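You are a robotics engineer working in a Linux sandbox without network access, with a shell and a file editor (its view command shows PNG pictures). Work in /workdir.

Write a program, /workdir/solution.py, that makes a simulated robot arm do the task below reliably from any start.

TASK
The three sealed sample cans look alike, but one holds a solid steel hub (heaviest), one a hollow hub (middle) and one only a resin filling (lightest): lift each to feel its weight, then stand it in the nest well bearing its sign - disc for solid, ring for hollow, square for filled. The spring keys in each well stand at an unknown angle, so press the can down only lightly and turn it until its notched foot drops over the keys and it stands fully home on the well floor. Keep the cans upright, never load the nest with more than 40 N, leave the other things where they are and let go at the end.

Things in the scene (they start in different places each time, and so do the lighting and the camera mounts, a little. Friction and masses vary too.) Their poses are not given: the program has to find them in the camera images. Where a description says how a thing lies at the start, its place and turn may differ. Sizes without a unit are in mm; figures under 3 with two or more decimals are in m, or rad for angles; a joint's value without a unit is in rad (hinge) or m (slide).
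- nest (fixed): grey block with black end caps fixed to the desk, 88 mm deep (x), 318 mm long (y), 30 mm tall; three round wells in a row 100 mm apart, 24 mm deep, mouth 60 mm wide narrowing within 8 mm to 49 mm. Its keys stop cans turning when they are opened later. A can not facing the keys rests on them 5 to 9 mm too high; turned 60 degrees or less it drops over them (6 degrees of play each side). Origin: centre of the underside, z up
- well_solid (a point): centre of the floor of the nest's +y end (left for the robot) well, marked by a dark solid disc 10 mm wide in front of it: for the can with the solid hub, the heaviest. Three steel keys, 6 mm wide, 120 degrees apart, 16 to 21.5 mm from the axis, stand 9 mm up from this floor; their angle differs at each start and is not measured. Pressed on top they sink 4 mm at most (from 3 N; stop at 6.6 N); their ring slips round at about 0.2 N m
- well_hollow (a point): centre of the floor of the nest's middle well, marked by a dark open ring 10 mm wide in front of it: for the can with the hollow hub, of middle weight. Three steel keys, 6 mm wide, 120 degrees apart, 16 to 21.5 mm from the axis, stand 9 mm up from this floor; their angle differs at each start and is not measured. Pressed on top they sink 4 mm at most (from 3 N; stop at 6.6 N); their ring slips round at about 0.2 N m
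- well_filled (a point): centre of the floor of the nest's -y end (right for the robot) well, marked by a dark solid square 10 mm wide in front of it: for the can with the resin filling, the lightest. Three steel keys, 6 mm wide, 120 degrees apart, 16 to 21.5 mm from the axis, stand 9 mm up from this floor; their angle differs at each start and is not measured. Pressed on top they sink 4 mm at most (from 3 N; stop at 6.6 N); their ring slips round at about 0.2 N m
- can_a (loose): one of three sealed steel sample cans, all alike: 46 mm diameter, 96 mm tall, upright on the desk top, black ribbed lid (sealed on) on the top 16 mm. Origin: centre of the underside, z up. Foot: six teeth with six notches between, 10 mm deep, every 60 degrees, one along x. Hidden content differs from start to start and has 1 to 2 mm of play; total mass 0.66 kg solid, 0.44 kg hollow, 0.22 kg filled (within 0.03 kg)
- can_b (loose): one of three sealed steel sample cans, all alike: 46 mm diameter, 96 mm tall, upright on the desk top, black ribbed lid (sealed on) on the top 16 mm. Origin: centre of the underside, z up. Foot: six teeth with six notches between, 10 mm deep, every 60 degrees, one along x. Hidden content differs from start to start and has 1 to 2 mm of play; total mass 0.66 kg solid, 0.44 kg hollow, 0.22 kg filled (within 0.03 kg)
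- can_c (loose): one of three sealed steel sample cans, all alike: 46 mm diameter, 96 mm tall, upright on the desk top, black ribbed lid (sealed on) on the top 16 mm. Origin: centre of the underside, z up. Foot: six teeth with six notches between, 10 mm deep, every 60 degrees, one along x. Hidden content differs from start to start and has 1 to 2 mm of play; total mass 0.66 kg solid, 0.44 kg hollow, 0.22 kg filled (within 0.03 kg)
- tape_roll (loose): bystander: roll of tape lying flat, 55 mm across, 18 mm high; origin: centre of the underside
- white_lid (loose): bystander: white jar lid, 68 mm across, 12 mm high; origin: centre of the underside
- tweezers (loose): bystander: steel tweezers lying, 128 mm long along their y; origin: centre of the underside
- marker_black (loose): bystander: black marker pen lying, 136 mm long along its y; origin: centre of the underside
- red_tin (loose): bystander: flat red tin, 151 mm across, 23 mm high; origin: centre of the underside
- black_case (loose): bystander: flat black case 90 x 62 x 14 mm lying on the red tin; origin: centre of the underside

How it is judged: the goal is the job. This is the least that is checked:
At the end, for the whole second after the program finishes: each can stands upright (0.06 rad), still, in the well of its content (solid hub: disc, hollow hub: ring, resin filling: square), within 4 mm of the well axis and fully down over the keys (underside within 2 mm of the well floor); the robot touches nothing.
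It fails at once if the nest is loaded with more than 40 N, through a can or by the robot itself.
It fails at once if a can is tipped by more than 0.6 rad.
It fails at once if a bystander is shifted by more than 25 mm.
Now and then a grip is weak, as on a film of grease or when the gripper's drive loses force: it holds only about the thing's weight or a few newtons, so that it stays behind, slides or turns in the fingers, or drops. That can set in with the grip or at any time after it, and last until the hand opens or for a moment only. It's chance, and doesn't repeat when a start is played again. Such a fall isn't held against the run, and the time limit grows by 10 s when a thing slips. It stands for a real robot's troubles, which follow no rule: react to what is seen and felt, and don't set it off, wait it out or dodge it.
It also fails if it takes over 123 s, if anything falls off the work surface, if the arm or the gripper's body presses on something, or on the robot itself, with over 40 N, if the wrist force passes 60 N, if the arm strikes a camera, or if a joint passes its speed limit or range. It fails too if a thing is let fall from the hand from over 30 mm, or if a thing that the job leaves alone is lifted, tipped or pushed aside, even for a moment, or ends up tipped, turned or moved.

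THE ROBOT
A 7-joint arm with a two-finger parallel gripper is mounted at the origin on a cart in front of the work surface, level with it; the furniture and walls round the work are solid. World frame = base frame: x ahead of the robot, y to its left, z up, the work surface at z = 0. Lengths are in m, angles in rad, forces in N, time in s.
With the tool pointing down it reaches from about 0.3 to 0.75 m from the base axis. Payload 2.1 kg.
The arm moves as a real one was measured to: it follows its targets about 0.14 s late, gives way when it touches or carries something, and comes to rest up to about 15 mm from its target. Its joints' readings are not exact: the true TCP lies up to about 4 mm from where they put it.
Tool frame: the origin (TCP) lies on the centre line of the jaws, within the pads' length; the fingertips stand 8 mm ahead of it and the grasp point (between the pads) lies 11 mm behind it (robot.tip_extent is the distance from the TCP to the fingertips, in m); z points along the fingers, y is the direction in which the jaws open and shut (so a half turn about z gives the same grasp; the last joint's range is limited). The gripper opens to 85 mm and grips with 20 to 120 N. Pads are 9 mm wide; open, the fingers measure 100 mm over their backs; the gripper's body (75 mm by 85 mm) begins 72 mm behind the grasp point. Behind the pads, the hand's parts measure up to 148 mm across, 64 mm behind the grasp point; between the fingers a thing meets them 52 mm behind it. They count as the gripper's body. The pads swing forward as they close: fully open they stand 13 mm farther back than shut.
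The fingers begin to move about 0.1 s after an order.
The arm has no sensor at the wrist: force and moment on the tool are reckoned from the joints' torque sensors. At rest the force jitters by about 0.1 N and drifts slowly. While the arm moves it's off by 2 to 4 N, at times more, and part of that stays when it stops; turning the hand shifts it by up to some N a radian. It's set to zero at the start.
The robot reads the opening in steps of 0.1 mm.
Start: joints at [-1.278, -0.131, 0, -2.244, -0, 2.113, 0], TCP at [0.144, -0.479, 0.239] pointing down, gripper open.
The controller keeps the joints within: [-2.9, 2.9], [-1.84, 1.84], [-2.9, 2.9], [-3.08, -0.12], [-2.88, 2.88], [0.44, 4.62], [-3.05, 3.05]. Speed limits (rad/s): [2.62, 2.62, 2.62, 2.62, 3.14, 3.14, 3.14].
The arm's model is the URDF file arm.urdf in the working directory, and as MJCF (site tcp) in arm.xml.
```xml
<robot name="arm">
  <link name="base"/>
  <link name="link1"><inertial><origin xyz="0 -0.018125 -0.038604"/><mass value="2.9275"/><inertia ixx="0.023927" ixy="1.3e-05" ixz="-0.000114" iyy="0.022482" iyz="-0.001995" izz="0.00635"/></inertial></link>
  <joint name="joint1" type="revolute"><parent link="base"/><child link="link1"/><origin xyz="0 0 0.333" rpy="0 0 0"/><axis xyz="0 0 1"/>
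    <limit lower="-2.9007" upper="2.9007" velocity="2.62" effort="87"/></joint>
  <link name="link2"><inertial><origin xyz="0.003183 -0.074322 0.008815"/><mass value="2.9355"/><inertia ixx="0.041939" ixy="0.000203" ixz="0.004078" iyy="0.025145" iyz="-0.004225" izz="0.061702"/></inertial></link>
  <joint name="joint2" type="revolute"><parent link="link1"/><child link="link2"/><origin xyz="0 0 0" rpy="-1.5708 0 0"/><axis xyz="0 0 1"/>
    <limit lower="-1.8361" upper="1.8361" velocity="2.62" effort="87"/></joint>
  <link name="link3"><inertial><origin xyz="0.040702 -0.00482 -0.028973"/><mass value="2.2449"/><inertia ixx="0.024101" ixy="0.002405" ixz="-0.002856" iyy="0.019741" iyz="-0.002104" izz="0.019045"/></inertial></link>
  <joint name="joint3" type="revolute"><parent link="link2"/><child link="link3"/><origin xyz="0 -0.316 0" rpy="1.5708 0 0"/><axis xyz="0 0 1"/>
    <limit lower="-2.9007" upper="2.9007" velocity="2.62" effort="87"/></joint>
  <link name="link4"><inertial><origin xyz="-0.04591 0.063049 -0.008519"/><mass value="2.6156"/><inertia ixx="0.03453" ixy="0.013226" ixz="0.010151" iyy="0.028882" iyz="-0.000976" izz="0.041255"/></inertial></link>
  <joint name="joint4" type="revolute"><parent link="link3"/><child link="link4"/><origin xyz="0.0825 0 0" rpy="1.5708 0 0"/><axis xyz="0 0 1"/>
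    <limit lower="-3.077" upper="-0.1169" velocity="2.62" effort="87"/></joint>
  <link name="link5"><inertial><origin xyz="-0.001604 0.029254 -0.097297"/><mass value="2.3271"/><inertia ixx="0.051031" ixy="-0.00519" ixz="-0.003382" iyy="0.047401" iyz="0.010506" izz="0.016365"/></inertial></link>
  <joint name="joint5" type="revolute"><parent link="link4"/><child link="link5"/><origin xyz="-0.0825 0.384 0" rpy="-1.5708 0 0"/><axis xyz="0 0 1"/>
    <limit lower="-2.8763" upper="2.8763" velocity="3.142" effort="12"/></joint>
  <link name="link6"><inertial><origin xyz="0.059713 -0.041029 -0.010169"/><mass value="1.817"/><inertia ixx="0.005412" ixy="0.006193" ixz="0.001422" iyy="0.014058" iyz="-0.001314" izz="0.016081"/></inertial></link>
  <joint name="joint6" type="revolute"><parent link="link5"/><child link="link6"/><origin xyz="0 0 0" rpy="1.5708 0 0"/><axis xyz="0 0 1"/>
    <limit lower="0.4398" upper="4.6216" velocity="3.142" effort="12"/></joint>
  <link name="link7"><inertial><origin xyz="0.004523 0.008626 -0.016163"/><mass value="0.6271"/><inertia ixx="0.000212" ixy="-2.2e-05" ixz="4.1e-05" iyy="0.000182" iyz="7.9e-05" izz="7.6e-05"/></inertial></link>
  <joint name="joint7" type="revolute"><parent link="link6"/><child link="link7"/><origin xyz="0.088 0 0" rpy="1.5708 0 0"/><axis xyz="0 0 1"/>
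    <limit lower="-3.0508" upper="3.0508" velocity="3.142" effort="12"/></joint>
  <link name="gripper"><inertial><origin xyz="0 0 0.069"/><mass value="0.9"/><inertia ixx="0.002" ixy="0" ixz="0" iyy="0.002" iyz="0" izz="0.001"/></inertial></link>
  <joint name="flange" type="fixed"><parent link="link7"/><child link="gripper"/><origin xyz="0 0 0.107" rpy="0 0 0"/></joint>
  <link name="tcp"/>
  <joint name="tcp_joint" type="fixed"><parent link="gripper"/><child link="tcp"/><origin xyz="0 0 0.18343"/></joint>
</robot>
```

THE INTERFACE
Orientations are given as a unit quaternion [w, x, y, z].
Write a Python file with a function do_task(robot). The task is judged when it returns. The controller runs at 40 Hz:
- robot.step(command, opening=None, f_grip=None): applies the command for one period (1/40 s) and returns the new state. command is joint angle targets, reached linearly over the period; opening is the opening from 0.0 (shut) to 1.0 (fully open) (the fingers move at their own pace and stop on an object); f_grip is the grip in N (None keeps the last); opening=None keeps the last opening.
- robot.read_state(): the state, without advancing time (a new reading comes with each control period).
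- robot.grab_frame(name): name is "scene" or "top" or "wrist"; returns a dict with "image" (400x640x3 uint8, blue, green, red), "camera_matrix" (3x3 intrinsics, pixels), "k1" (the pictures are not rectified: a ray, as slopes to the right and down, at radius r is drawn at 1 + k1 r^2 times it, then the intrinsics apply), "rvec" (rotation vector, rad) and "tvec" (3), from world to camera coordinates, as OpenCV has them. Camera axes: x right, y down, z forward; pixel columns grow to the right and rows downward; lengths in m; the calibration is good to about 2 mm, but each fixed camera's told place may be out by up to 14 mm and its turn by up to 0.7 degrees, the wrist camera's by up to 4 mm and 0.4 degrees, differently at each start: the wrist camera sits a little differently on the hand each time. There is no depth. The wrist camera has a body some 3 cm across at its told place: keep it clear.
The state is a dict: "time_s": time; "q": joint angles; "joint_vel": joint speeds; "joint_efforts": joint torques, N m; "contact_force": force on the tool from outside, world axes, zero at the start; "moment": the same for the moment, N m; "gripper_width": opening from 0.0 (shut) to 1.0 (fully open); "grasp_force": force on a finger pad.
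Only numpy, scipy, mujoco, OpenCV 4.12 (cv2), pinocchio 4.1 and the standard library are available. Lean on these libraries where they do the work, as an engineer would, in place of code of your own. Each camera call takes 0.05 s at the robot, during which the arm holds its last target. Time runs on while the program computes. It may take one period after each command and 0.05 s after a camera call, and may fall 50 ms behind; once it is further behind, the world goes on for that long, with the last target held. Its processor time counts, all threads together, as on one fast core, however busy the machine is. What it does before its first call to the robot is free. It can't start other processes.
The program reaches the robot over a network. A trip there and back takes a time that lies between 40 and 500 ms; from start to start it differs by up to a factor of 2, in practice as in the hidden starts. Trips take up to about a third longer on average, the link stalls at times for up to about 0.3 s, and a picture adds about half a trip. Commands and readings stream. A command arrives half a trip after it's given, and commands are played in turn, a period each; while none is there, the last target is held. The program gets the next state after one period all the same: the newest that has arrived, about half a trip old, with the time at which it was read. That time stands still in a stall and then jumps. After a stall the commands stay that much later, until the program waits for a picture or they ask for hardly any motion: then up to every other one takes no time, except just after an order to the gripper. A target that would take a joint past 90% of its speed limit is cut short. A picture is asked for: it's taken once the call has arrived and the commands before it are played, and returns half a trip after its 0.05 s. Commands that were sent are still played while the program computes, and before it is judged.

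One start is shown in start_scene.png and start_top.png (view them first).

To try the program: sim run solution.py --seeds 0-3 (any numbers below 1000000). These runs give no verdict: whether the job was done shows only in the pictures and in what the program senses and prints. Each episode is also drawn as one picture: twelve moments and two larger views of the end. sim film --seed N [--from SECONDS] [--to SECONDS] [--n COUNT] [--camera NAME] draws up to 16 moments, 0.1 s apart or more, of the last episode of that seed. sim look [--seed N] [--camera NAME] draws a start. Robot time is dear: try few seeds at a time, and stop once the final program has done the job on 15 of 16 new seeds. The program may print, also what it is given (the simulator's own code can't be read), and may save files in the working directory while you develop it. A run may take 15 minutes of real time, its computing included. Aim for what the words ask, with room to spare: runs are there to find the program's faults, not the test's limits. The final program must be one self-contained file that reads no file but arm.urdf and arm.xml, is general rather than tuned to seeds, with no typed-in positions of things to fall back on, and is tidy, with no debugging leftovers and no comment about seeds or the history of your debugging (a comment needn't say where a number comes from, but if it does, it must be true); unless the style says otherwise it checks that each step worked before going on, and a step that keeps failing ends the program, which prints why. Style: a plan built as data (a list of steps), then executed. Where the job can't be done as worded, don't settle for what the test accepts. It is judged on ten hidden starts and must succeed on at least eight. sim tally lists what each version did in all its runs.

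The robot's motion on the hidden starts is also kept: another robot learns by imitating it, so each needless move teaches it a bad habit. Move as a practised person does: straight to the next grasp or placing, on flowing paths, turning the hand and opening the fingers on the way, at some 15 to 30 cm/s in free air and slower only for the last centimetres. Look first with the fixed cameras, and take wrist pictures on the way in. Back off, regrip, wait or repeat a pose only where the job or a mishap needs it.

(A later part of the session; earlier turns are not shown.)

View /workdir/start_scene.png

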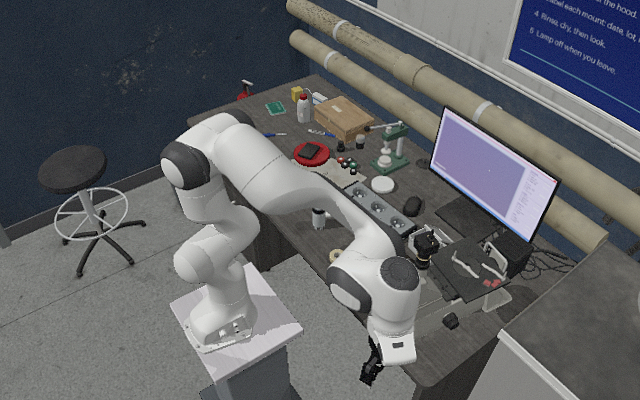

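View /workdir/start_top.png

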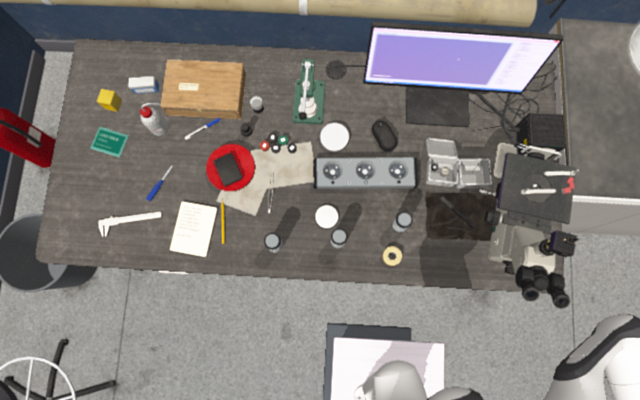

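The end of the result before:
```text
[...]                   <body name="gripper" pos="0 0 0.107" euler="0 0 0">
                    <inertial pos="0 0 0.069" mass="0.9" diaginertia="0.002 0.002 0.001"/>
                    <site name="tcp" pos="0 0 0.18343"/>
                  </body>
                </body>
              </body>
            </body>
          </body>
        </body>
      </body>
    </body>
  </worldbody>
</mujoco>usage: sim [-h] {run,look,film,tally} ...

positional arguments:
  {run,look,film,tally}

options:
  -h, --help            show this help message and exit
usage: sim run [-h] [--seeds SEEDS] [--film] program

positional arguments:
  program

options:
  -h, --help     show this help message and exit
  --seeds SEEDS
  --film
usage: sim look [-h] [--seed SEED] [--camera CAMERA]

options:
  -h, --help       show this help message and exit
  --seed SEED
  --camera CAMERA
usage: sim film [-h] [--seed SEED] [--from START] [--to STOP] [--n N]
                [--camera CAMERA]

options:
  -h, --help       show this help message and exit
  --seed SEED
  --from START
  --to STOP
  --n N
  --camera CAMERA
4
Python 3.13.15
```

```bash
cd /workdir; for s in 0 1 2 3 4 5; do sim look --seed $s --camera top; done; sim look --seed 0 --camera wrist; sim look --seed 0; ls pics; sim tally
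```

```text
picture: /workdir/pics/look_1.png
picture: /workdir/pics/look_2.png
picture: /workdir/pics/look_3.png
picture: /workdir/pics/look_4.png
picture: /workdir/pics/look_5.png
picture: /workdir/pics/look_6.png
picture: /workdir/pics/look_7.png
picture: /workdir/pics/look_8.png
look_1.png
look_2.png
look_3.png
look_4.png
look_5.png
look_6.png
look_7.png
look_8.png
no runs yet
```

```bash
cd /workdir; python -c "
import cv2,numpy as np
I=[cv2.imread(f'pics/look_{i}.png') for i in range(1,9)]
print([i.shape for i in I])
C=[cv2.resize(i[90:310,180:520],None,fx=2.5,fy=2.5,interpolation=cv2.INTER_CUBIC) for i in I[:6]]
cv2.imwrite('/tmp/a.png',np.vstack([np.hstack(C[i:i+2]) for i in (0,2,4)]))
"
```

View /tmp/a.png

View /workdir/pics/look_7.png

View /workdir/pics/look_8.png

```text
[(400, 640, 3), (400, 640, 3), (400, 640, 3), (400, 640, 3), (400, 640, 3), (400, 640, 3), (400, 640, 3), (400, 640, 3)]
```

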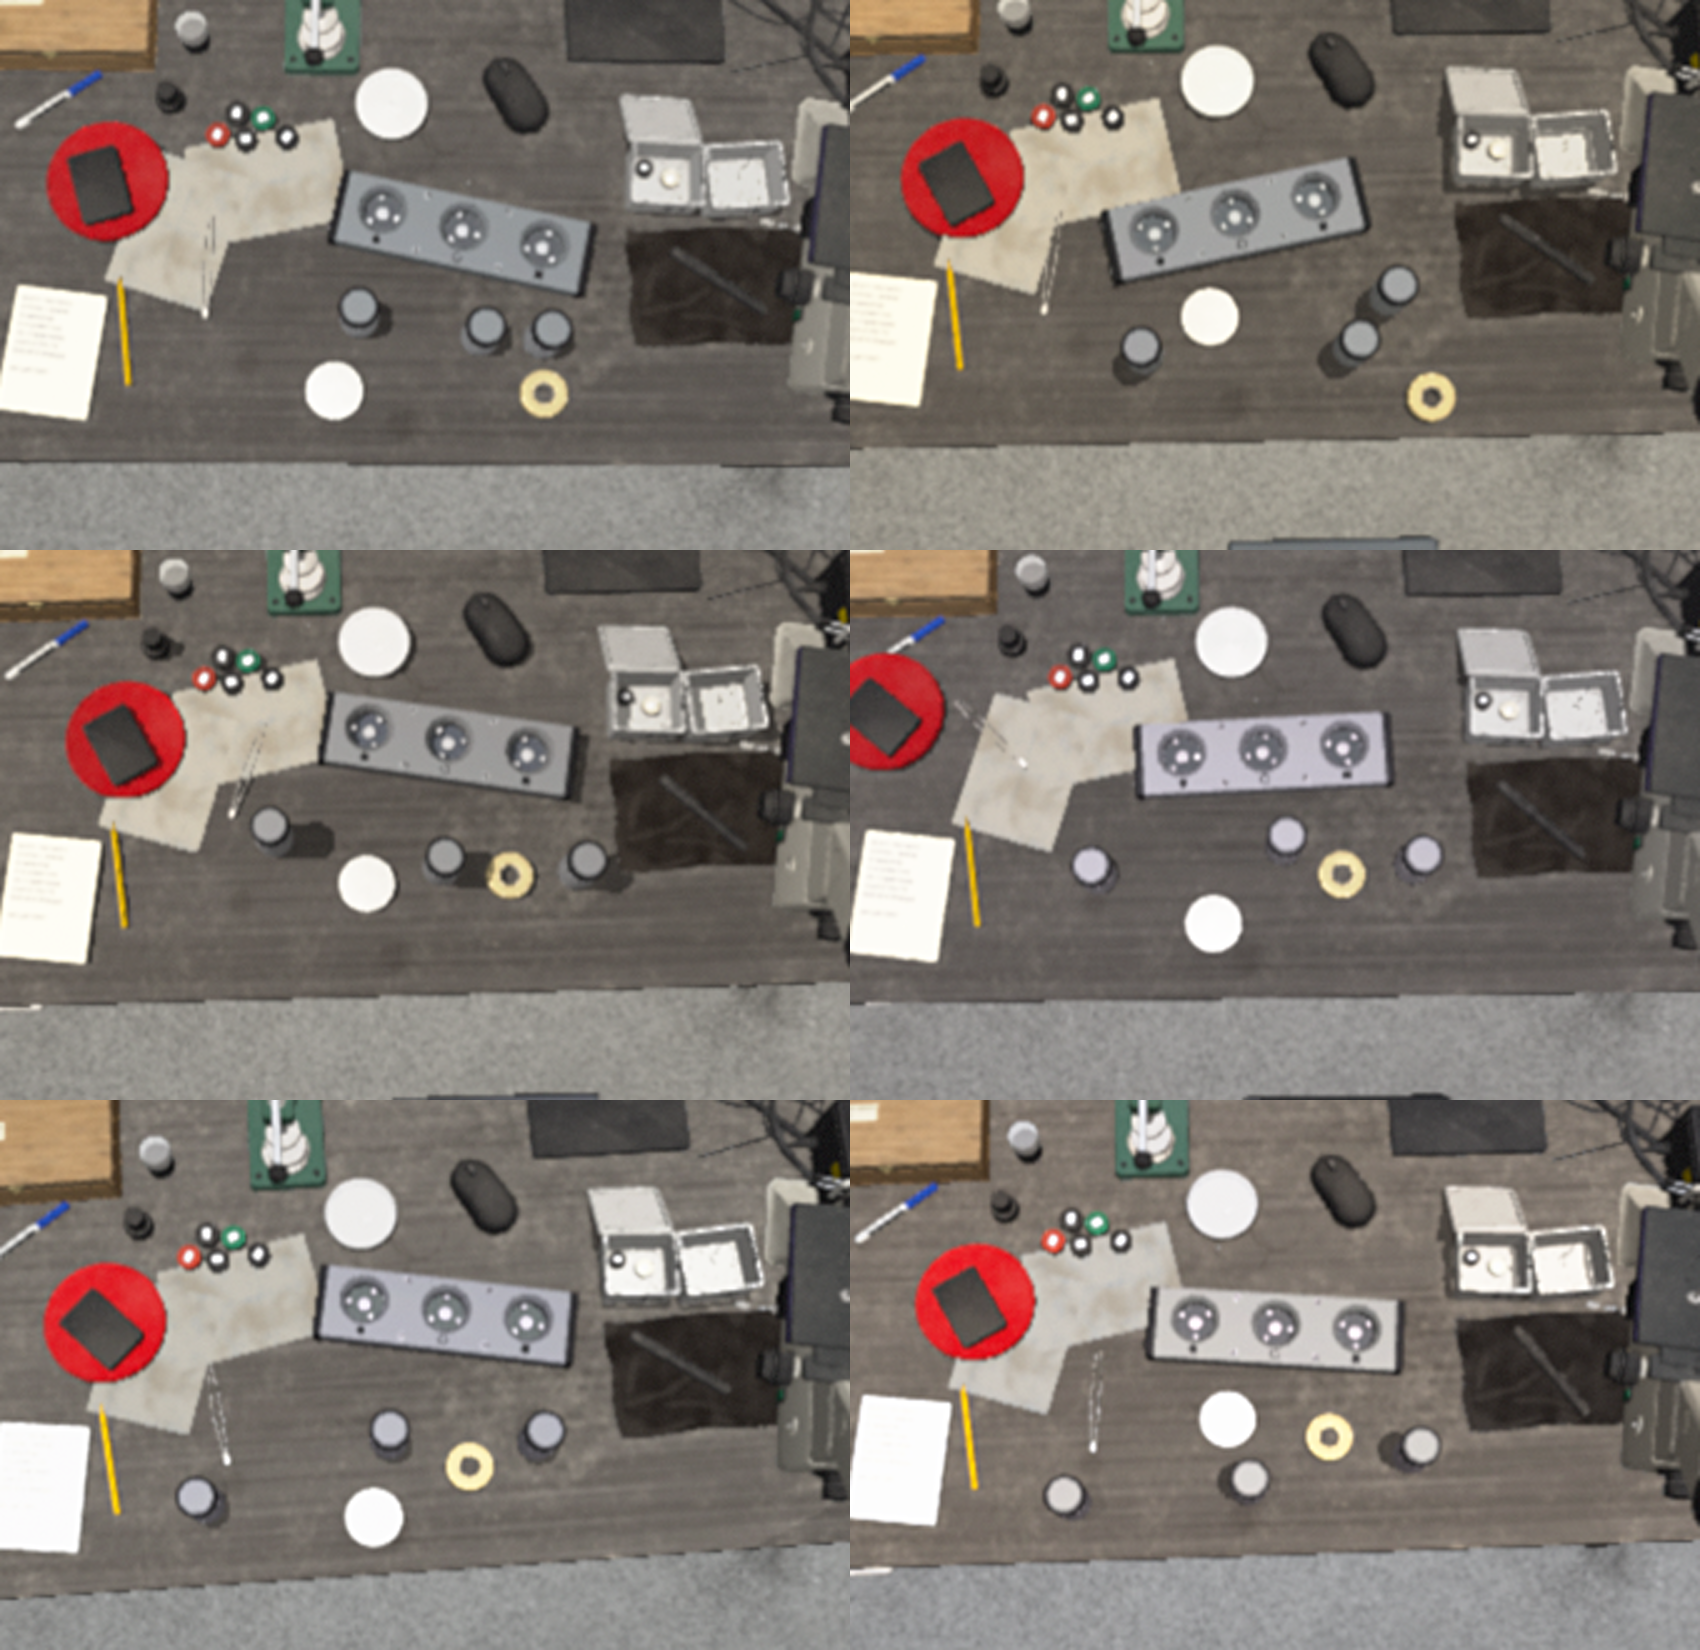

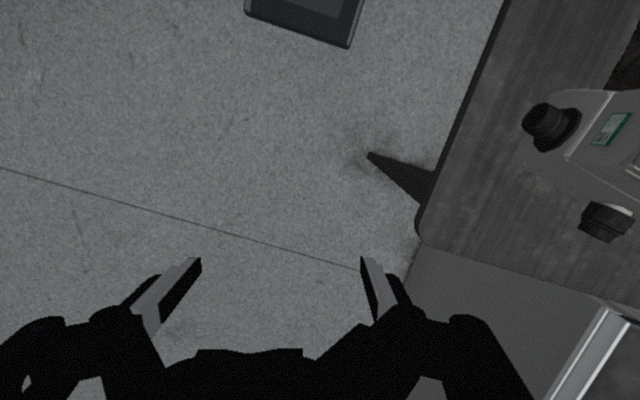

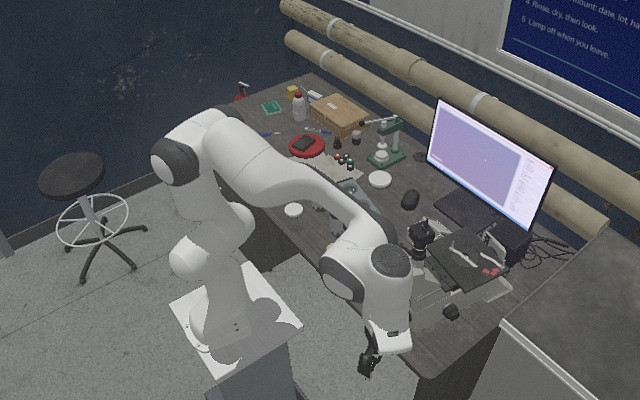

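```bash
cd /workdir; mkdir -p dev data; cat > dev/p0.py <<'E'
import numpy as np, pickle, time, os
def do_task(robot):
    s=robot.read_state(); print(s, robot.tip_extent, [a for a in dir(robot) if not a.startswith('_')])
    F={}
    for n in ('top','scene','wrist'):
        F[n]=robot.grab_frame(n); print(n,robot.read_state()['time_s'],{k:v for k,v in F[n].items() if k!='image'})
    F['s']=s
    T=[robot.step(s['q'])['time_s'] for i in range(12)]; print(T)
    k=len([f for f in os.listdir('data') if f.startswith('start')])
    pickle.dump(F,open(f'data/start_{time.time_ns()}.pkl','wb'))
E
sim run dev/p0.py --seeds 0-2; ls data
```

```text
seed 0: ran (2.65 s)
  peaks (forces smoothed over 0.04 s; joint_speed as a share of its limit): {'wrist_N': 0.07, 'joint_speed': 0.0}
  printed:
    {'time_s': 0.0, 'q': array([-1.27802123e+00, -1.31837236e-01,  5.20305214e-05, -2.24407142e+00,
           -4.30487845e-07,  2.11241234e+00,  3.98306065e-05]), 'joint_vel': array([-2.44524271e-03, -8.07346974e-04, -1.91641277e-03,  2.37189926e-05,
            1.21620019e-03,  3.62973755e-03,  7.13506169e-04]), 'joint_efforts': array([-1.16814320e-02, -2.63839365e+01, -1.56654867e-01,  2.31800331e+01,
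            6.76481658e-01,  2.42287328e+00, -1.64299001e-02]), 'contact_force': array([0., 0., 0.]), 'moment': array([-0.0037477 , -0.00242415, -0.00563714]), 'grasp_force': 0.0, 'gripper_width': 1.0} 0.008 ['Unreachable', 'grab_frame', 'read_state', 'step', 'tip_extent']
    top 0.225 {'camera_matrix': array([[487.10595055,   0.        , 325.34860644],
           [  0.        , 487.10595055, 200.0112687 ],
           [  0.        ,   0.        ,   1.        ]]), 'k1': -0.04582235056266289, 'rvec': array([ 2.11604741, -2.12230712,  0.21062369]), 'tvec': array([0.22506276, 0.53361598, 1.38773095])}
    scene 0.5583 {'camera_matrix': array([[486.4527189 ,   0.        , 327.3774952 ],
           [  0.        , 486.4527189 , 198.81741744],
           [  0.        ,   0.        ,   1.        ]]), 'k1': -0.1530448316315535, 'rvec': array([ 2.20900201, -0.76092344,  0.29159831]), 'tvec': array([-0.2798352 ,  0.3593657 ,  1.46774353])}
    wrist 0.8667 {'camera_matrix': array([[317.26251535,   0.        , 318.52214013],
           [  0.        , 317.26251535, 203.76037742],
           [  0.        ,   0.        ,   1.        ]]), 'k1': -0.003681485109367136, 'rvec': array([-2.85029447, -0.41953874, -0.05624304]), 'tvec': array([-0.02298053, -0.51600667,  0.27901645])}
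    [0.9, 0.9167, 0.9333, 0.9667, 0.9917, 1.0167, 1.0417, 1.0667, 1.0917, 1.1, 1.1417, 1.1583]
seed 1: ran (2.78 s)
  peaks (forces smoothed over 0.04 s; joint_speed as a share of its limit): {'wrist_N': 0.07, 'joint_speed': 0.0}
  printed:
    {'time_s': 0.0, 'q': array([-1.27799556e+00, -1.31813702e-01,  1.62193681e-05, -2.24409698e+00,
            6.82341403e-06,  2.11248026e+00, -1.09251123e-05]), 'joint_vel': array([-2.09375839e-03,  8.52973536e-05,  2.66938285e-03,  2.10308300e-03,
            1.51791670e-03,  1.80525952e-03,  1.40212802e-03]), 'joint_efforts': array([-1.02265942e-02, -2.63731111e+01, -1.51450715e-01,  2.31929195e+01,
            6.86124764e-01,  2.42703098e+00, -1.65993963e-02]), 'contact_force': array([0., 0., 0.]), 'moment': array([ 0.00556279, -0.0127274 ,  0.00376553]), 'grasp_force': 0.0, 'gripper_width': 1.0} 0.008 ['Unreachable', 'grab_frame', 'read_state', 'step', 'tip_extent']
    top 0.2417 {'camera_matrix': array([[487.10595055,   0.        , 325.34860644],
           [  0.        , 487.10595055, 200.0112687 ],
           [  0.        ,   0.        ,   1.        ]]), 'k1': -0.04582235056266289, 'rvec': array([ 2.10932772, -2.14976583,  0.18511653]), 'tvec': array([0.22758629, 0.48801604, 1.38966449])}
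    scene 0.625 {'camera_matrix': array([[486.4527189 ,   0.        , 327.3774952 ],
           [  0.        , 486.4527189 , 198.81741744],
           [  0.        ,   0.        ,   1.        ]]), 'k1': -0.1530448316315535, 'rvec': array([ 2.21610623, -0.73055703,  0.31697629]), 'tvec': array([-0.3052076 ,  0.37535264,  1.43902009])}
    wrist 0.975 {'camera_matrix': array([[317.26251535,   0.        , 318.52214013],
           [  0.        , 317.26251535, 203.76037742],
           [  0.        ,   0.        ,   1.        ]]), 'k1': -0.003681485109367136, 'rvec': array([-2.85029465, -0.41953888, -0.05624284]), 'tvec': array([-0.02298316, -0.51600623,  0.27901404])}
    [1.0, 1.0083, 1.0333, 1.0833, 1.1, 1.125, 1.1417, 1.1667, 1.1917, 1.2167, 1.25, 1.2833]
seed 2: ran (3.28 s)
  peaks (forces smoothed over 0.04 s; joint_speed as a share of its limit): {'wrist_N': 0.07, 'joint_speed': 0.0}
  printed:
    {'time_s': 0.0, 'q': array([-1.27796099e+00, -1.31812824e-01,  3.27348341e-05, -2.24407381e+00,
           -2.11143365e-05,  2.11250087e+00,  6.18816848e-06]), 'joint_vel': array([ 0.00145671,  0.00104431,  0.00151466, -0.00172859,  0.0012212 ,
            0.00057883,  0.00065913]), 'joint_efforts': array([-1.18767259e-02, -2.63830476e+01, -1.67630094e-01,  2.31799150e+01,
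            6.79447385e-01,  2.42360798e+00, -2.81392547e-02]), 'contact_force': array([0., 0., 0.]), 'moment': array([ 0.00140097,  0.00730894, -0.00398073]), 'grasp_force': 0.0, 'gripper_width': 1.0} 0.008 ['Unreachable', 'grab_frame', 'read_state', 'step', 'tip_extent']
    top 0.3417 {'camera_matrix': array([[487.10595055,   0.        , 325.34860644],
           [  0.        , 487.10595055, 200.0112687 ],
           [  0.        ,   0.        ,   1.        ]]), 'k1': -0.04582235056266289, 'rvec': array([ 2.08185158, -2.14788501,  0.19978983]), 'tvec': array([0.23039686, 0.51558286, 1.41616108])}
    scene 0.8167 {'camera_matrix': array([[486.4527189 ,   0.        , 327.3774952 ],
           [  0.        , 486.4527189 , 198.81741744],
           [  0.        ,   0.        ,   1.        ]]), 'k1': -0.1530448316315535, 'rvec': array([ 2.22316153, -0.72335951,  0.31560368]), 'tvec': array([-0.29033164,  0.35230095,  1.46566195])}
    wrist 1.35 {'camera_matrix': array([[317.26251535,   0.        , 318.52214013],
           [  0.        , 317.26251535, 203.76037742],
           [  0.        ,   0.        ,   1.        ]]), 'k1': -0.003681485109367136, 'rvec': array([-2.85029463, -0.41953866, -0.05624306]), 'tvec': array([-0.02298325, -0.51600073,  0.27901094])}
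    [1.375, 1.3833, 1.4, 1.425, 1.475, 1.5, 1.5167, 1.5417, 1.5667, 1.6, 1.625, 1.65]
seed 0 drawn, picture: /workdir/pics/film_3_0.png
seed 1 drawn, picture: /workdir/pics/film_3_1.png
seed 2 drawn, picture: /workdir/pics/film_3_2.png
3 run
start_1799222860678820152.pkl
start_1799222860841201258.pkl
start_1799222861116280345.pkl
```

```bash
cd /workdir; cat > dev/c.py <<'E'
import numpy as np,pickle,glob,cv2,mujoco
np.set_printoptions(precision=4,suppress=True,linewidth=160)
m=mujoco.MjModel.from_xml_path('arm.xml');d=mujoco.MjData(m)
def fk(q):
    d.qpos[:]=q;mujoco.mj_kinematics(m,d);return d.site_xpos[0].copy(),d.site_xmat[0].reshape(3,3).copy()
def back(f,uv,z):
    K=f['camera_matrix'];R=cv2.Rodrigues(f['rvec'])[0];C=-R.T@f['tvec']
    n=cv2.undistortPoints(np.array(uv,float).reshape(-1,1,2),K,np.array([f['k1'],0,0,0])).reshape(-1,2)
    r=np.c_[n,np.ones(len(n))]@R
    return C+r*((z-C[2])/r[:,2:])
E
cat > /tmp/t.py <<'E'
import sys;sys.path.insert(0,'dev')
from c import *
for p in sorted(glob.glob('data/start*')):
    F=pickle.load(open(p,'rb'))
    for n in('top','scene','wrist'):
        f=F[n];R=cv2.Rodrigues(f['rvec'])[0];C=-R.T@f['tvec'];print(n,C,R[2])
    p,Rt=fk(F['s']['q']);print(p,Rt,'\ncam in tool',Rt.T@(C-p),'\n',Rt.T@R.T)
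F=pickle.load(open(sorted(glob.glob('data/start*'))[0],'rb'))
f=F['top']
print(back(f,[[323,212],[374,220],[400,222]],.096),back(f,[[333,175],[365,182],[396,189]],.03))
print(back(f,[[200,275],[500,275]],0))
def tri(a,b):
    A=[];B=[]
    for f,uv in((F['top'],a),(F['scene'],b)):
        p0=back(f,[uv],0)[0];p1=back(f,[uv],1)[0];u=(p1-p0)/np.linalg.norm(p1-p0);M=np.eye(3)-np.outer(u,u);A.append(M);B.append(M@p0)
    return np.linalg.lstsq(np.vstack(A),np.hstack(B),rcond=None)[0]
cv2.imwrite('/tmp/a.png',np.vstack([cv2.resize(F['top']['image'][0:330,320:640],None,fx=3,fy=3),cv2.resize(F['scene']['image'][90:360,300:620],None,fx=3,fy=3)]))
E
python /tmp/t.py
```

View /tmp/a.png

View /workdir/pics/film_3_0.png

```text
top [0.2435 0.219  1.4539] [ 0.1737 -0.0005 -0.9848]
scene [-0.2303 -0.834   1.2475] [ 0.4358  0.5951 -0.6752]
wrist [ 0.1445 -0.4011  0.4036] [ 0.0754 -0.2487 -0.9656]
[ 0.1443 -0.4786  0.2395] [[ 0.2887 -0.9574  0.0001]
 [-0.9574 -0.2887 -0.0002]
 [ 0.0002 -0.     -1.    ]] 
cam in tool [-0.0741 -0.0226 -0.1641] 
 [[ 0.0005  0.9657  0.2597]
 [-1.      0.0006 -0.0004]
 [-0.0005 -0.2597  0.9657]]
top [0.2536 0.2267 1.4648] [ 0.1949 -0.0022 -0.9808]
scene [-0.2499 -0.8548  1.2525] [ 0.4271  0.5962 -0.6798]
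wrist [ 0.1445 -0.4011  0.4036] [ 0.0754 -0.2487 -0.9656]
[ 0.1443 -0.4786  0.2395] [[ 0.2886 -0.9574  0.0001]
 [-0.9574 -0.2886 -0.0002]
 [ 0.0002 -0.     -1.    ]] 
cam in tool [-0.0741 -0.0226 -0.1641] 
 [[ 0.0004  0.9657  0.2597]
 [-1.      0.0006 -0.0004]
 [-0.0005 -0.2597  0.9657]]
top [0.2367 0.2077 1.4917] [ 0.1947  0.0044 -0.9809]
scene [-0.2571 -0.8486  1.2531] [ 0.4317  0.5943 -0.6786]
wrist [ 0.1445 -0.4011  0.4036] [ 0.0754 -0.2487 -0.9656]
[ 0.1443 -0.4786  0.2395] [[ 0.2887 -0.9574  0.0001]
 [-0.9574 -0.2887 -0.0002]
 [ 0.0002  0.     -1.    ]] 
cam in tool [-0.0741 -0.0225 -0.1641] 
 [[ 0.0005  0.9657  0.2597]
 [-1.      0.0006 -0.0004]
 [-0.0005 -0.2597  0.9657]]
[[0.4487 0.2256 0.096 ]
 [0.4232 0.0826 0.096 ]
 [0.4161 0.0097 0.096 ]] [[0.5702 0.1939 0.03  ]
 [0.5469 0.0988 0.03  ]
 [0.5238 0.007  0.03  ]]
[[ 0.2813  0.5941  0.    ]
 [ 0.2639 -0.2958  0.    ]]
```

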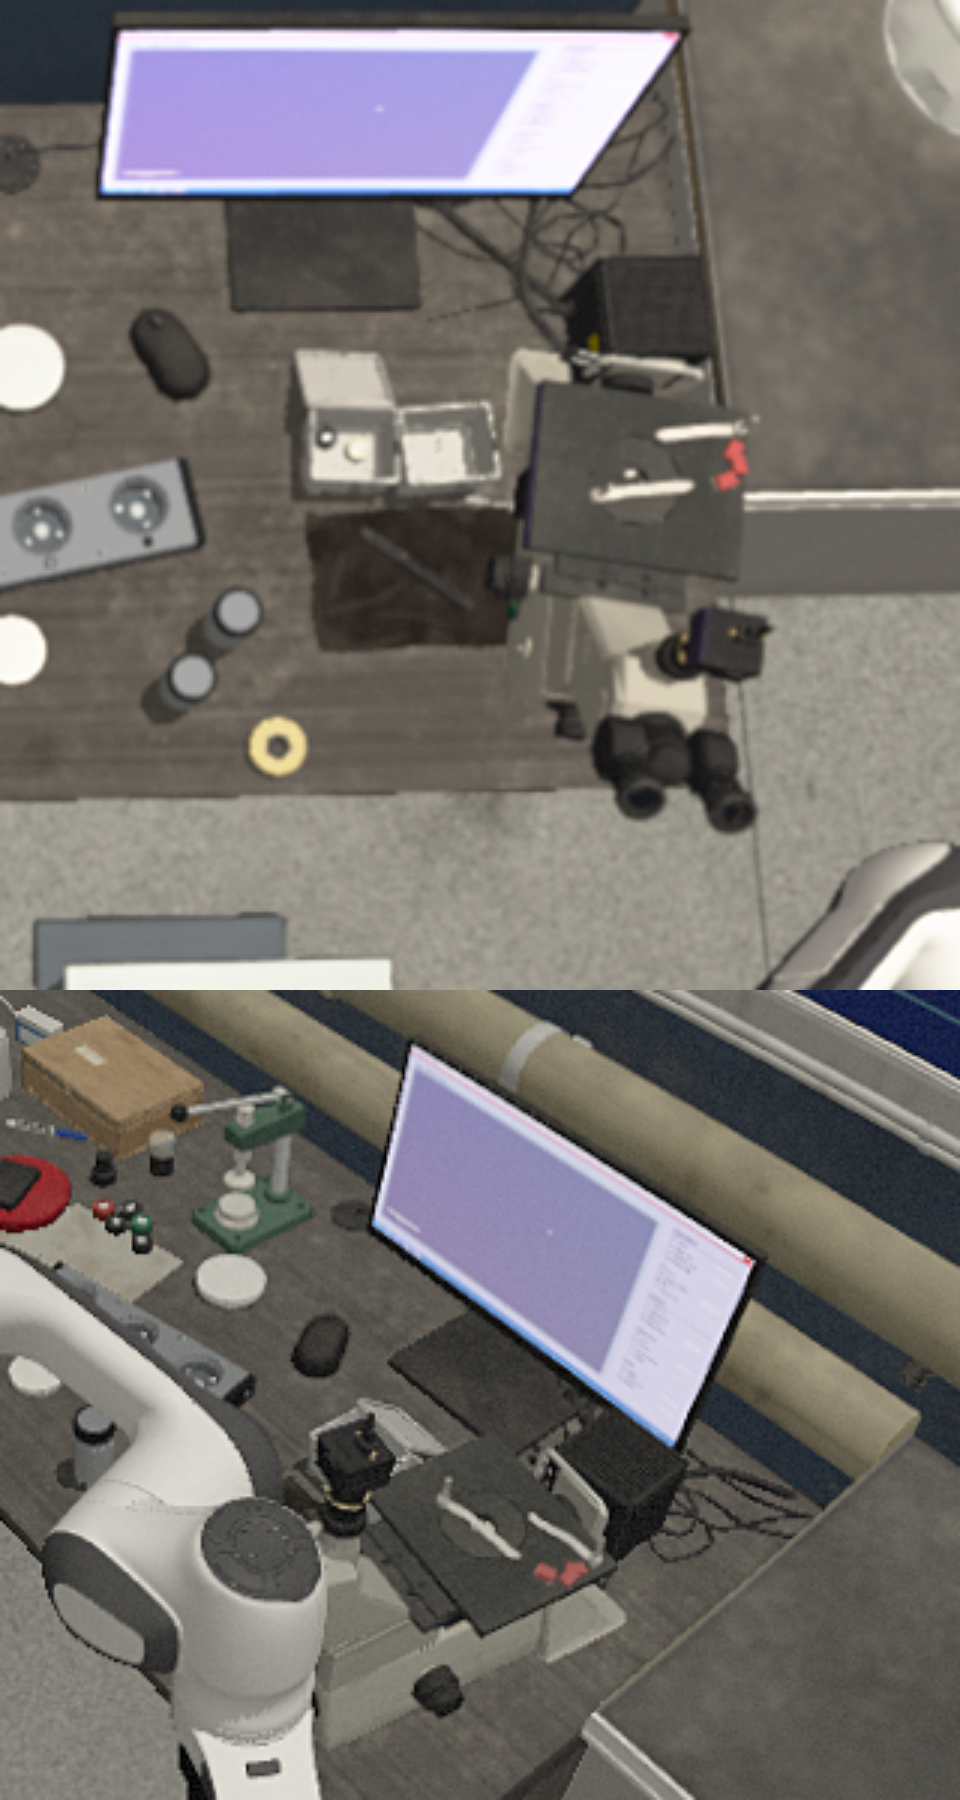

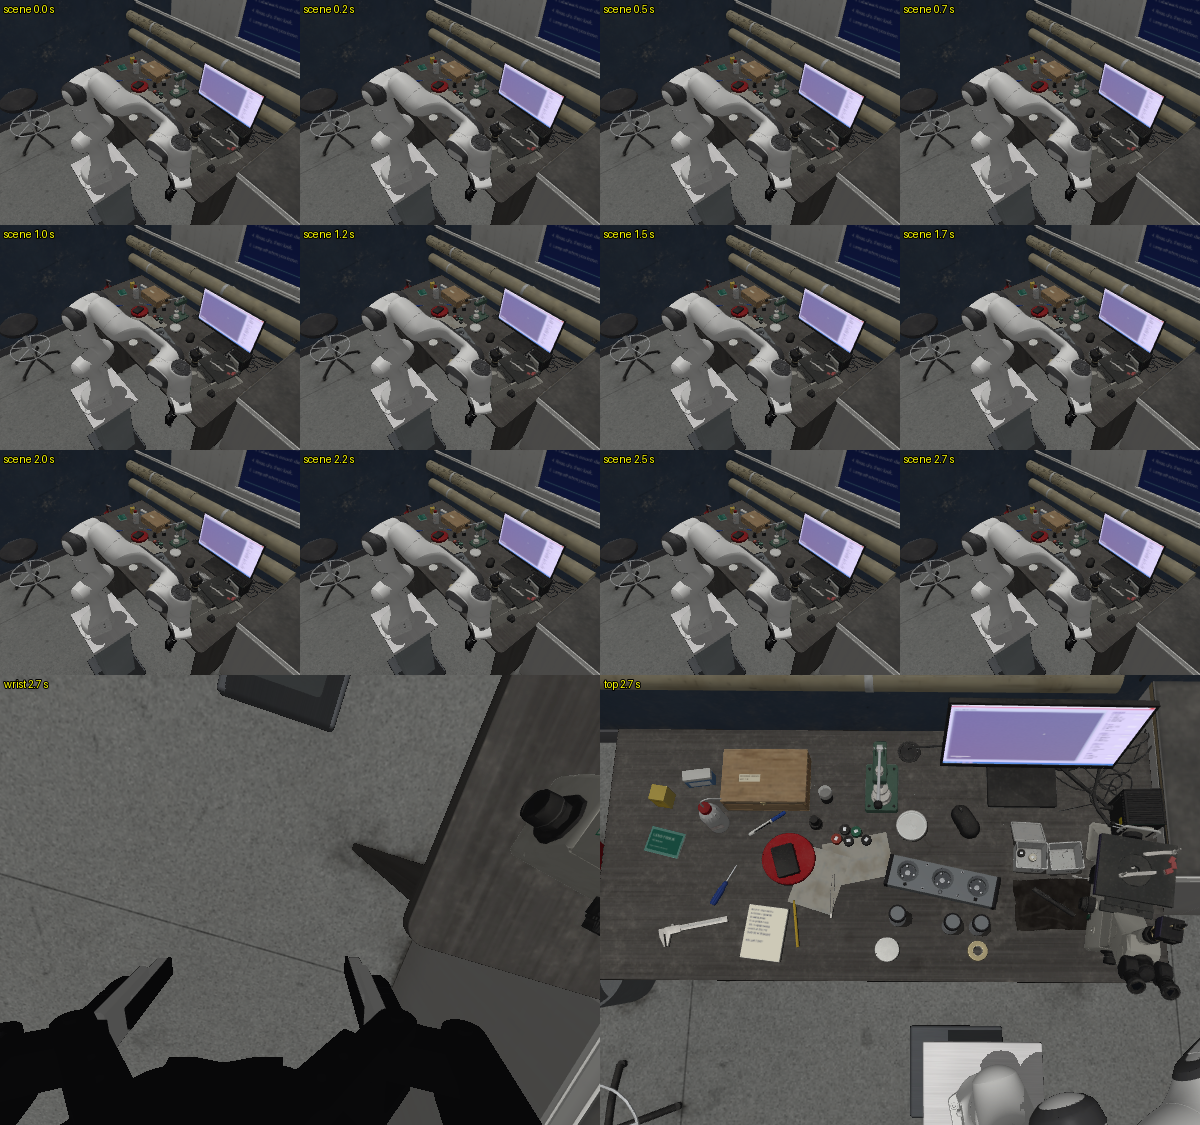

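```bash
cd /workdir; cat >> /tmp/t.py <<'E'
print('cam',tri([565,211],[420,240]), 'stage',tri([565,192],[461,304]),tri([566,140],[503,282]))
for z in (.2,.25,.3,.35): print(z,back(f,[[533,266],[563,271],[520,250],[490,190]],z))
print('mon',tri([353,65],[424,168]),tri([358,10],[437,107]))
E
python /tmp/t.py | tail -19
```

```text
 [ 0.2639 -0.2958  0.    ]]
cam [ 0.4057 -0.3242  0.3865] stage [ 0.4881 -0.4357  0.1769] [ 0.6364 -0.4574  0.1752]
0.2 [[ 0.2819 -0.3127  0.2   ]
 [ 0.2672 -0.3901  0.2   ]
 [ 0.3237 -0.2822  0.2   ]
 [ 0.483  -0.2159  0.2   ]]
0.25 [[ 0.2804 -0.2915  0.25  ]
 [ 0.2662 -0.3658  0.25  ]
 [ 0.3205 -0.2622  0.25  ]
 [ 0.4735 -0.1986  0.25  ]]
0.3 [[ 0.2788 -0.2703  0.3   ]
 [ 0.2653 -0.3416  0.3   ]
 [ 0.3173 -0.2422  0.3   ]
 [ 0.4639 -0.1812  0.3   ]]
0.35 [[ 0.2773 -0.2491  0.35  ]
 [ 0.2643 -0.3173  0.35  ]
 [ 0.3141 -0.2223  0.35  ]
 [ 0.4543 -0.1639  0.35  ]]
mon [0.9139 0.1201 0.0753] [0.9359 0.1213 0.3394]
```

```bash
cd /workdir; for s in $(seq 6 35); do sim look --seed $s --camera top >/dev/null; done; ls pics | wc -l
cat > dev/top.py <<'E'
import numpy as np, cv2
class View:
    def __init__(s,f):
        s.image=f['image']; s.grey=cv2.cvtColor(s.image,cv2.COLOR_BGR2GRAY).astype(np.float32)
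        s.K=np.asarray(f['camera_matrix']);s.k1=f['k1'];s.R=cv2.Rodrigues(np.asarray(f['rvec'],float))[0];s.C=-s.R.T@np.asarray(f['tvec'])
    def project(s,P):
        c=(np.asarray(P)-s.C)@s.R.T; n=c[...,:2]/c[...,2:]
        n=n*(1+s.k1*(n*n).sum(-1,keepdims=True))
        return n*[s.K[0,0],s.K[1,1]]+s.K[:2,2]
    def plan(s,o,shape,res,z,img=None):
        X,Y=np.meshgrid(o[0]+res*np.arange(shape[0]),o[1]+res*np.arange(shape[1]),indexing='ij')
        uv=s.project(np.stack([X,Y,np.full_like(X,z)],-1)).astype(np.float32)
        return cv2.remap(s.grey if img is None else img,uv[...,0],uv[...,1],cv2.INTER_LINEAR)
def nest_t(yaw,res):
    h=(int(.10/res),int(.18/res))
    X,Y=np.meshgrid(res*np.arange(-h[0],h[0]+1),res*np.arange(-h[1],h[1]+1),indexing='ij')
    x=np.cos(yaw)*X+np.sin(yaw)*Y;y=-np.sin(yaw)*X+np.cos(yaw)*Y
    T=np.full(X.shape,.55,np.float32)
    b=(abs(x)<.044)&(abs(y)<.159);T[b]=1;T[b&(abs(y)>.152)]=.25
    for k in(-.1,0,.1):
        r=np.hypot(x,y-k);T[r<.029]=.7;T[r<.008]=1.3
    M=((abs(x)<.052)&(abs(y)<.161)).astype(np.float32)
    return cv2.GaussianBlur(T,(0,0),1),M,np.array(h)
def find(v):
    res=.003;o=np.array([.2,-.35]);sh=(200,300)
    I=v.plan(o,sh,res,.03);best=[]
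    for yaw in np.radians(np.arange(-30,31,3)):
        T,M,h=nest_t(yaw,res);S=np.nan_to_num(cv2.matchTemplate(I,T,cv2.TM_CCOEFF_NORMED,mask=M),posinf=0)
        i=np.unravel_index(S.argmax(),S.shape);best.append((S.max(),o+res*(i+h),yaw))
    sc,c,yaw=max(best,key=lambda b:b[0])
    res=.002;sh=(280,420);I=np.log(v.plan(o,sh,res,.096)+5)
    n=14;r=res*np.hypot(*np.mgrid[-n:n+1,-n:n+1])
    k=lambda m:(m/m.sum()).astype(np.float32)
    a=np.arctan2(*np.mgrid[-n:n+1,-n:n+1])
    out=[]
    S=[]
    for j in range(8):
        sec=np.cos(a-j*np.pi/4)>np.cos(np.pi/8)
        S.append(cv2.filter2D(I,-1,k(sec&(r>.009)&(r<.016))-k(sec&(r>.020)&(r<.0245))))
    S=np.min(S,0)
    for j in range(6):
        i=np.unravel_index(S.argmax(),S.shape);out.append((S.max(),o+res*np.array(i)));cv2.circle(S,(int(i[1]),int(i[0])),20,-1,-1)
    return (sc,c,yaw),out
if __name__=='__main__':
    import pickle,glob,time
    np.set_printoptions(precision=3,suppress=True)
    f=pickle.load(open(sorted(glob.glob('data/start*'))[0],'rb'))['top']
    for i in list(range(1,7))+list(range(9,39)):
        f['image']=cv2.imread(f'pics/look_{i}.png');t=time.process_time();n,c=find(View(f))
        print(i,'%.2f %.2f'%(time.process_time()-t,n[0]),n[1],'%3.0f'%np.degrees(n[2]),' '.join('%.2f%s'%x for x in c[:5]))
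E
python dev/top.py
```

```text
41
1 0.25 0.74 [0.548 0.1  ] -15 0.67[0.448 0.226] 0.61[0.424 0.082] 0.60[0.418 0.008] 0.31[0.758 0.256] 0.13[0.592 0.22 ]
2 0.17 0.75 [0.566 0.19 ]  12 0.66[0.404 0.302] 0.65[0.408 0.056] 0.59[0.468 0.01 ] 0.50[ 0.712 -0.35 ] 0.23[ 0.334 -0.346]
3 0.17 0.68 [0.593 0.112]  -9 0.64[0.486 0.326] 0.64[0.446 0.128] 0.59[ 0.438 -0.034] 0.54[ 0.71 -0.35] 0.22[0.57 0.24]
4 0.17 0.75 [0.584 0.157]   3 0.77[0.442 0.358] 0.75[0.472 0.136] 0.67[ 0.446 -0.018] 0.21[0.546 0.04 ] 0.21[0.758 0.264]
5 0.17 0.79 [0.569 0.118]  -9 0.74[0.422 0.19 ] 0.69[0.35  0.408] 0.63[0.416 0.016] 0.35[0.758 0.46 ] 0.27[ 0.702 -0.336]
6 0.17 0.69 [0.554 0.142]  -3 0.73[0.366 0.18 ] 0.69[0.352 0.388] 0.63[ 0.4   -0.012] 0.35[0.756 0.278] 0.23[0.504 0.03 ]
9 0.17 0.74 [0.596 0.16 ]  -6 0.64[0.414 0.124] 0.63[0.414 0.376] 0.62[ 0.444 -0.03 ] 0.30[ 0.682 -0.35 ] 0.19[ 0.678 -0.304]
10 0.17 0.81 [0.605 0.142]  -6 0.66[0.506 0.158] 0.64[0.472 0.356] 0.55[0.482 0.014] 0.19[ 0.704 -0.336] 0.19[ 0.7   -0.286]
11 0.17 0.76 [0.542 0.226]  12 0.76[0.342 0.328] 0.74[ 0.44  -0.054] 0.74[0.392 0.118] 0.30[0.758 0.46 ] 0.17[ 0.596 -0.348]
12 0.17 0.74 [0.599 0.097]   0 0.79[ 0.38  -0.064] 0.79[0.49  0.286] 0.73[0.402 0.078] 0.27[ 0.736 -0.35 ] 0.22[0.554 0.222]
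13 0.17 0.68 [0.551 0.163]  -9 0.65[0.406 0.2  ] 0.63[0.422 0.338] 0.62[ 0.432 -0.008] 0.17[ 0.69  -0.276] 0.17[ 0.332 -0.322]
14 0.17 0.70 [0.56 0.1 ] -15 0.63[0.414 0.182] 0.63[0.422 0.31 ] 0.49[ 0.422 -0.016] 0.19[0.758 0.486] 0.17[0.752 0.26 ]
15 0.17 0.60 [0.545 0.217] -12 0.62[0.358 0.312] 0.60[0.404 0.124] 0.57[0.432 0.014] 0.37[ 0.666 -0.35 ] 0.24[0.758 0.272]
16 0.17 0.79 [0.608 0.124]  -6 0.66[0.512 0.198] 0.62[0.482 0.026] 0.60[0.45  0.364] 0.16[ 0.71 -0.32] 0.14[0.548 0.012]
17 0.17 0.76 [0.542 0.151]   9 0.77[0.39  0.358] 0.68[0.424 0.146] 0.61[0.378 0.018] 0.27[ 0.758 -0.33 ] 0.25[0.758 0.274]
18 0.17 0.80 [0.551 0.196] -15 0.65[0.378 0.124] 0.61[0.372 0.336] 0.59[ 0.454 -0.016] 0.21[ 0.654 -0.324] 0.17[ 0.402 -0.35 ]
19 0.17 0.69 [0.566 0.172]  -6 0.71[0.416 0.336] 0.67[0.428 0.14 ] 0.63[ 0.41  -0.048] 0.25[ 0.324 -0.348] 0.22[ 0.686 -0.308]
20 0.17 0.80 [0.602 0.133]  -3 0.61[0.376 0.35 ] 0.57[0.488 0.09 ] 0.55[ 0.402 -0.066] 0.20[ 0.758 -0.33 ] 0.19[0.554 0.016]
21 0.17 0.68 [0.554 0.109] -15 0.71[0.374 0.154] 0.63[0.416 0.014] 0.29[0.476 0.402] 0.16[ 0.338 -0.35 ] 0.15[0.48  0.008]
22 0.17 0.63 [0.536 0.151] -12 0.64[0.406 0.152] 0.60[0.404 0.006] 0.58[0.432 0.334] 0.37[0.756 0.278] 0.34[ 0.686 -0.35 ]
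23 0.17 0.66 [0.533 0.139]   0 0.49[0.434 0.294] 0.45[0.438 0.122] 0.39[ 0.404 -0.064] 0.20[0.494 0.024] 0.20[ 0.598 -0.064]
24 0.17 0.71 [0.533 0.133] -12 0.59[0.408 0.026] 0.59[0.376 0.188] 0.58[0.402 0.354] 0.24[ 0.284 -0.322] 0.24[0.752 0.282]
25 0.17 0.65 [0.575 0.136]   3 0.71[0.402 0.164] 0.70[0.406 0.31 ] 0.64[0.388 0.006] 0.46[0.758 0.488] 0.19[ 0.758 -0.312]
26 0.17 0.63 [0.572 0.181] -12 0.72[0.41  0.344] 0.63[0.458 0.152] 0.61[ 0.396 -0.006] 0.27[ 0.672 -0.332] 0.26[ 0.758 -0.31 ]
27 0.17 0.82 [0.596 0.151]   0 0.74[0.416 0.312] 0.65[0.424 0.11 ] 0.63[ 0.41  -0.002] 0.24[ 0.448 -0.35 ] 0.19[0.55  0.034]
28 0.17 0.68 [0.533 0.154]  -6 0.60[0.404 0.112] 0.60[0.42 0.01] 0.60[0.394 0.314] 0.22[ 0.682 -0.348] 0.22[ 0.758 -0.316]
29 0.17 0.70 [0.572 0.148]   0 0.64[0.396 0.182] 0.62[ 0.434 -0.022] 0.58[0.41  0.396] 0.29[0.758 0.266] 0.19[0.526 0.272]
30 0.17 0.70 [0.608 0.13 ]  -6 0.74[0.47  0.196] 0.74[0.496 0.032] 0.46[0.402 0.38 ] 0.26[ 0.68  -0.334] 0.25[ 0.676 -0.286]
31 0.17 0.78 [0.59 0.16]  -9 0.79[0.496 0.152] 0.77[ 0.46 -0.04] 0.72[0.398 0.316] 0.31[0.758 0.312] 0.21[ 0.716 -0.276]
32 0.17 0.65 [0.503 0.181]  -9 0.69[0.382 0.118] 0.62[ 0.438 -0.022] 0.23[0.758 0.486] 0.19[ 0.284 -0.346] 0.17[ 0.65 -0.31]
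33 0.17 0.69 [0.557 0.148]   0 0.64[ 0.428 -0.064] 0.58[0.428 0.31 ] 0.57[0.418 0.088] 0.29[ 0.586 -0.096] 0.27[ 0.678 -0.308]
34 0.17 0.78 [0.584 0.112]   3 0.71[ 0.494 -0.034] 0.71[0.48  0.148] 0.70[0.474 0.314] 0.27[ 0.362 -0.35 ] 0.25[ 0.602 -0.002]
35 0.18 0.73 [0.59  0.127]  -6 0.69[0.468 0.11 ] 0.68[0.46 0.34] 0.67[ 0.46  -0.026] 0.32[0.758 0.282] 0.32[ 0.758 -0.318]
36 0.18 0.67 [0.548 0.124] -12 0.64[0.43  0.282] 0.63[0.412 0.152] 0.56[ 0.418 -0.024] 0.36[ 0.702 -0.348] 0.24[ 0.282 -0.35 ]
37 0.18 0.78 [0.584 0.133]   3 0.62[0.428 0.038] 0.61[0.402 0.364] 0.60[0.408 0.21 ] 0.22[0.608 0.016] 0.18[ 0.71  -0.304]
38 0.18 0.78 [0.572 0.109]   9 0.67[0.432 0.196] 0.63[ 0.392 -0.02 ] 0.60[0.5   0.326] 0.18[ 0.758 -0.328] 0.16[ 0.356 -0.35 ]
```

```bash
cd /workdir; python -c "
import cv2,numpy as np
I=[cv2.imread(f'pics/look_{i}.png') for i in (21,32,30,23)]
C=[cv2.resize(i[130:290,220:460],None,fx=3.5,fy=3.5,interpolation=cv2.INTER_CUBIC) for i in I]
cv2.imwrite('/tmp/a.png',np.vstack([np.hstack(C[i:i+2]) for i in (0,2)]))
"
```

View /tmp/a.png

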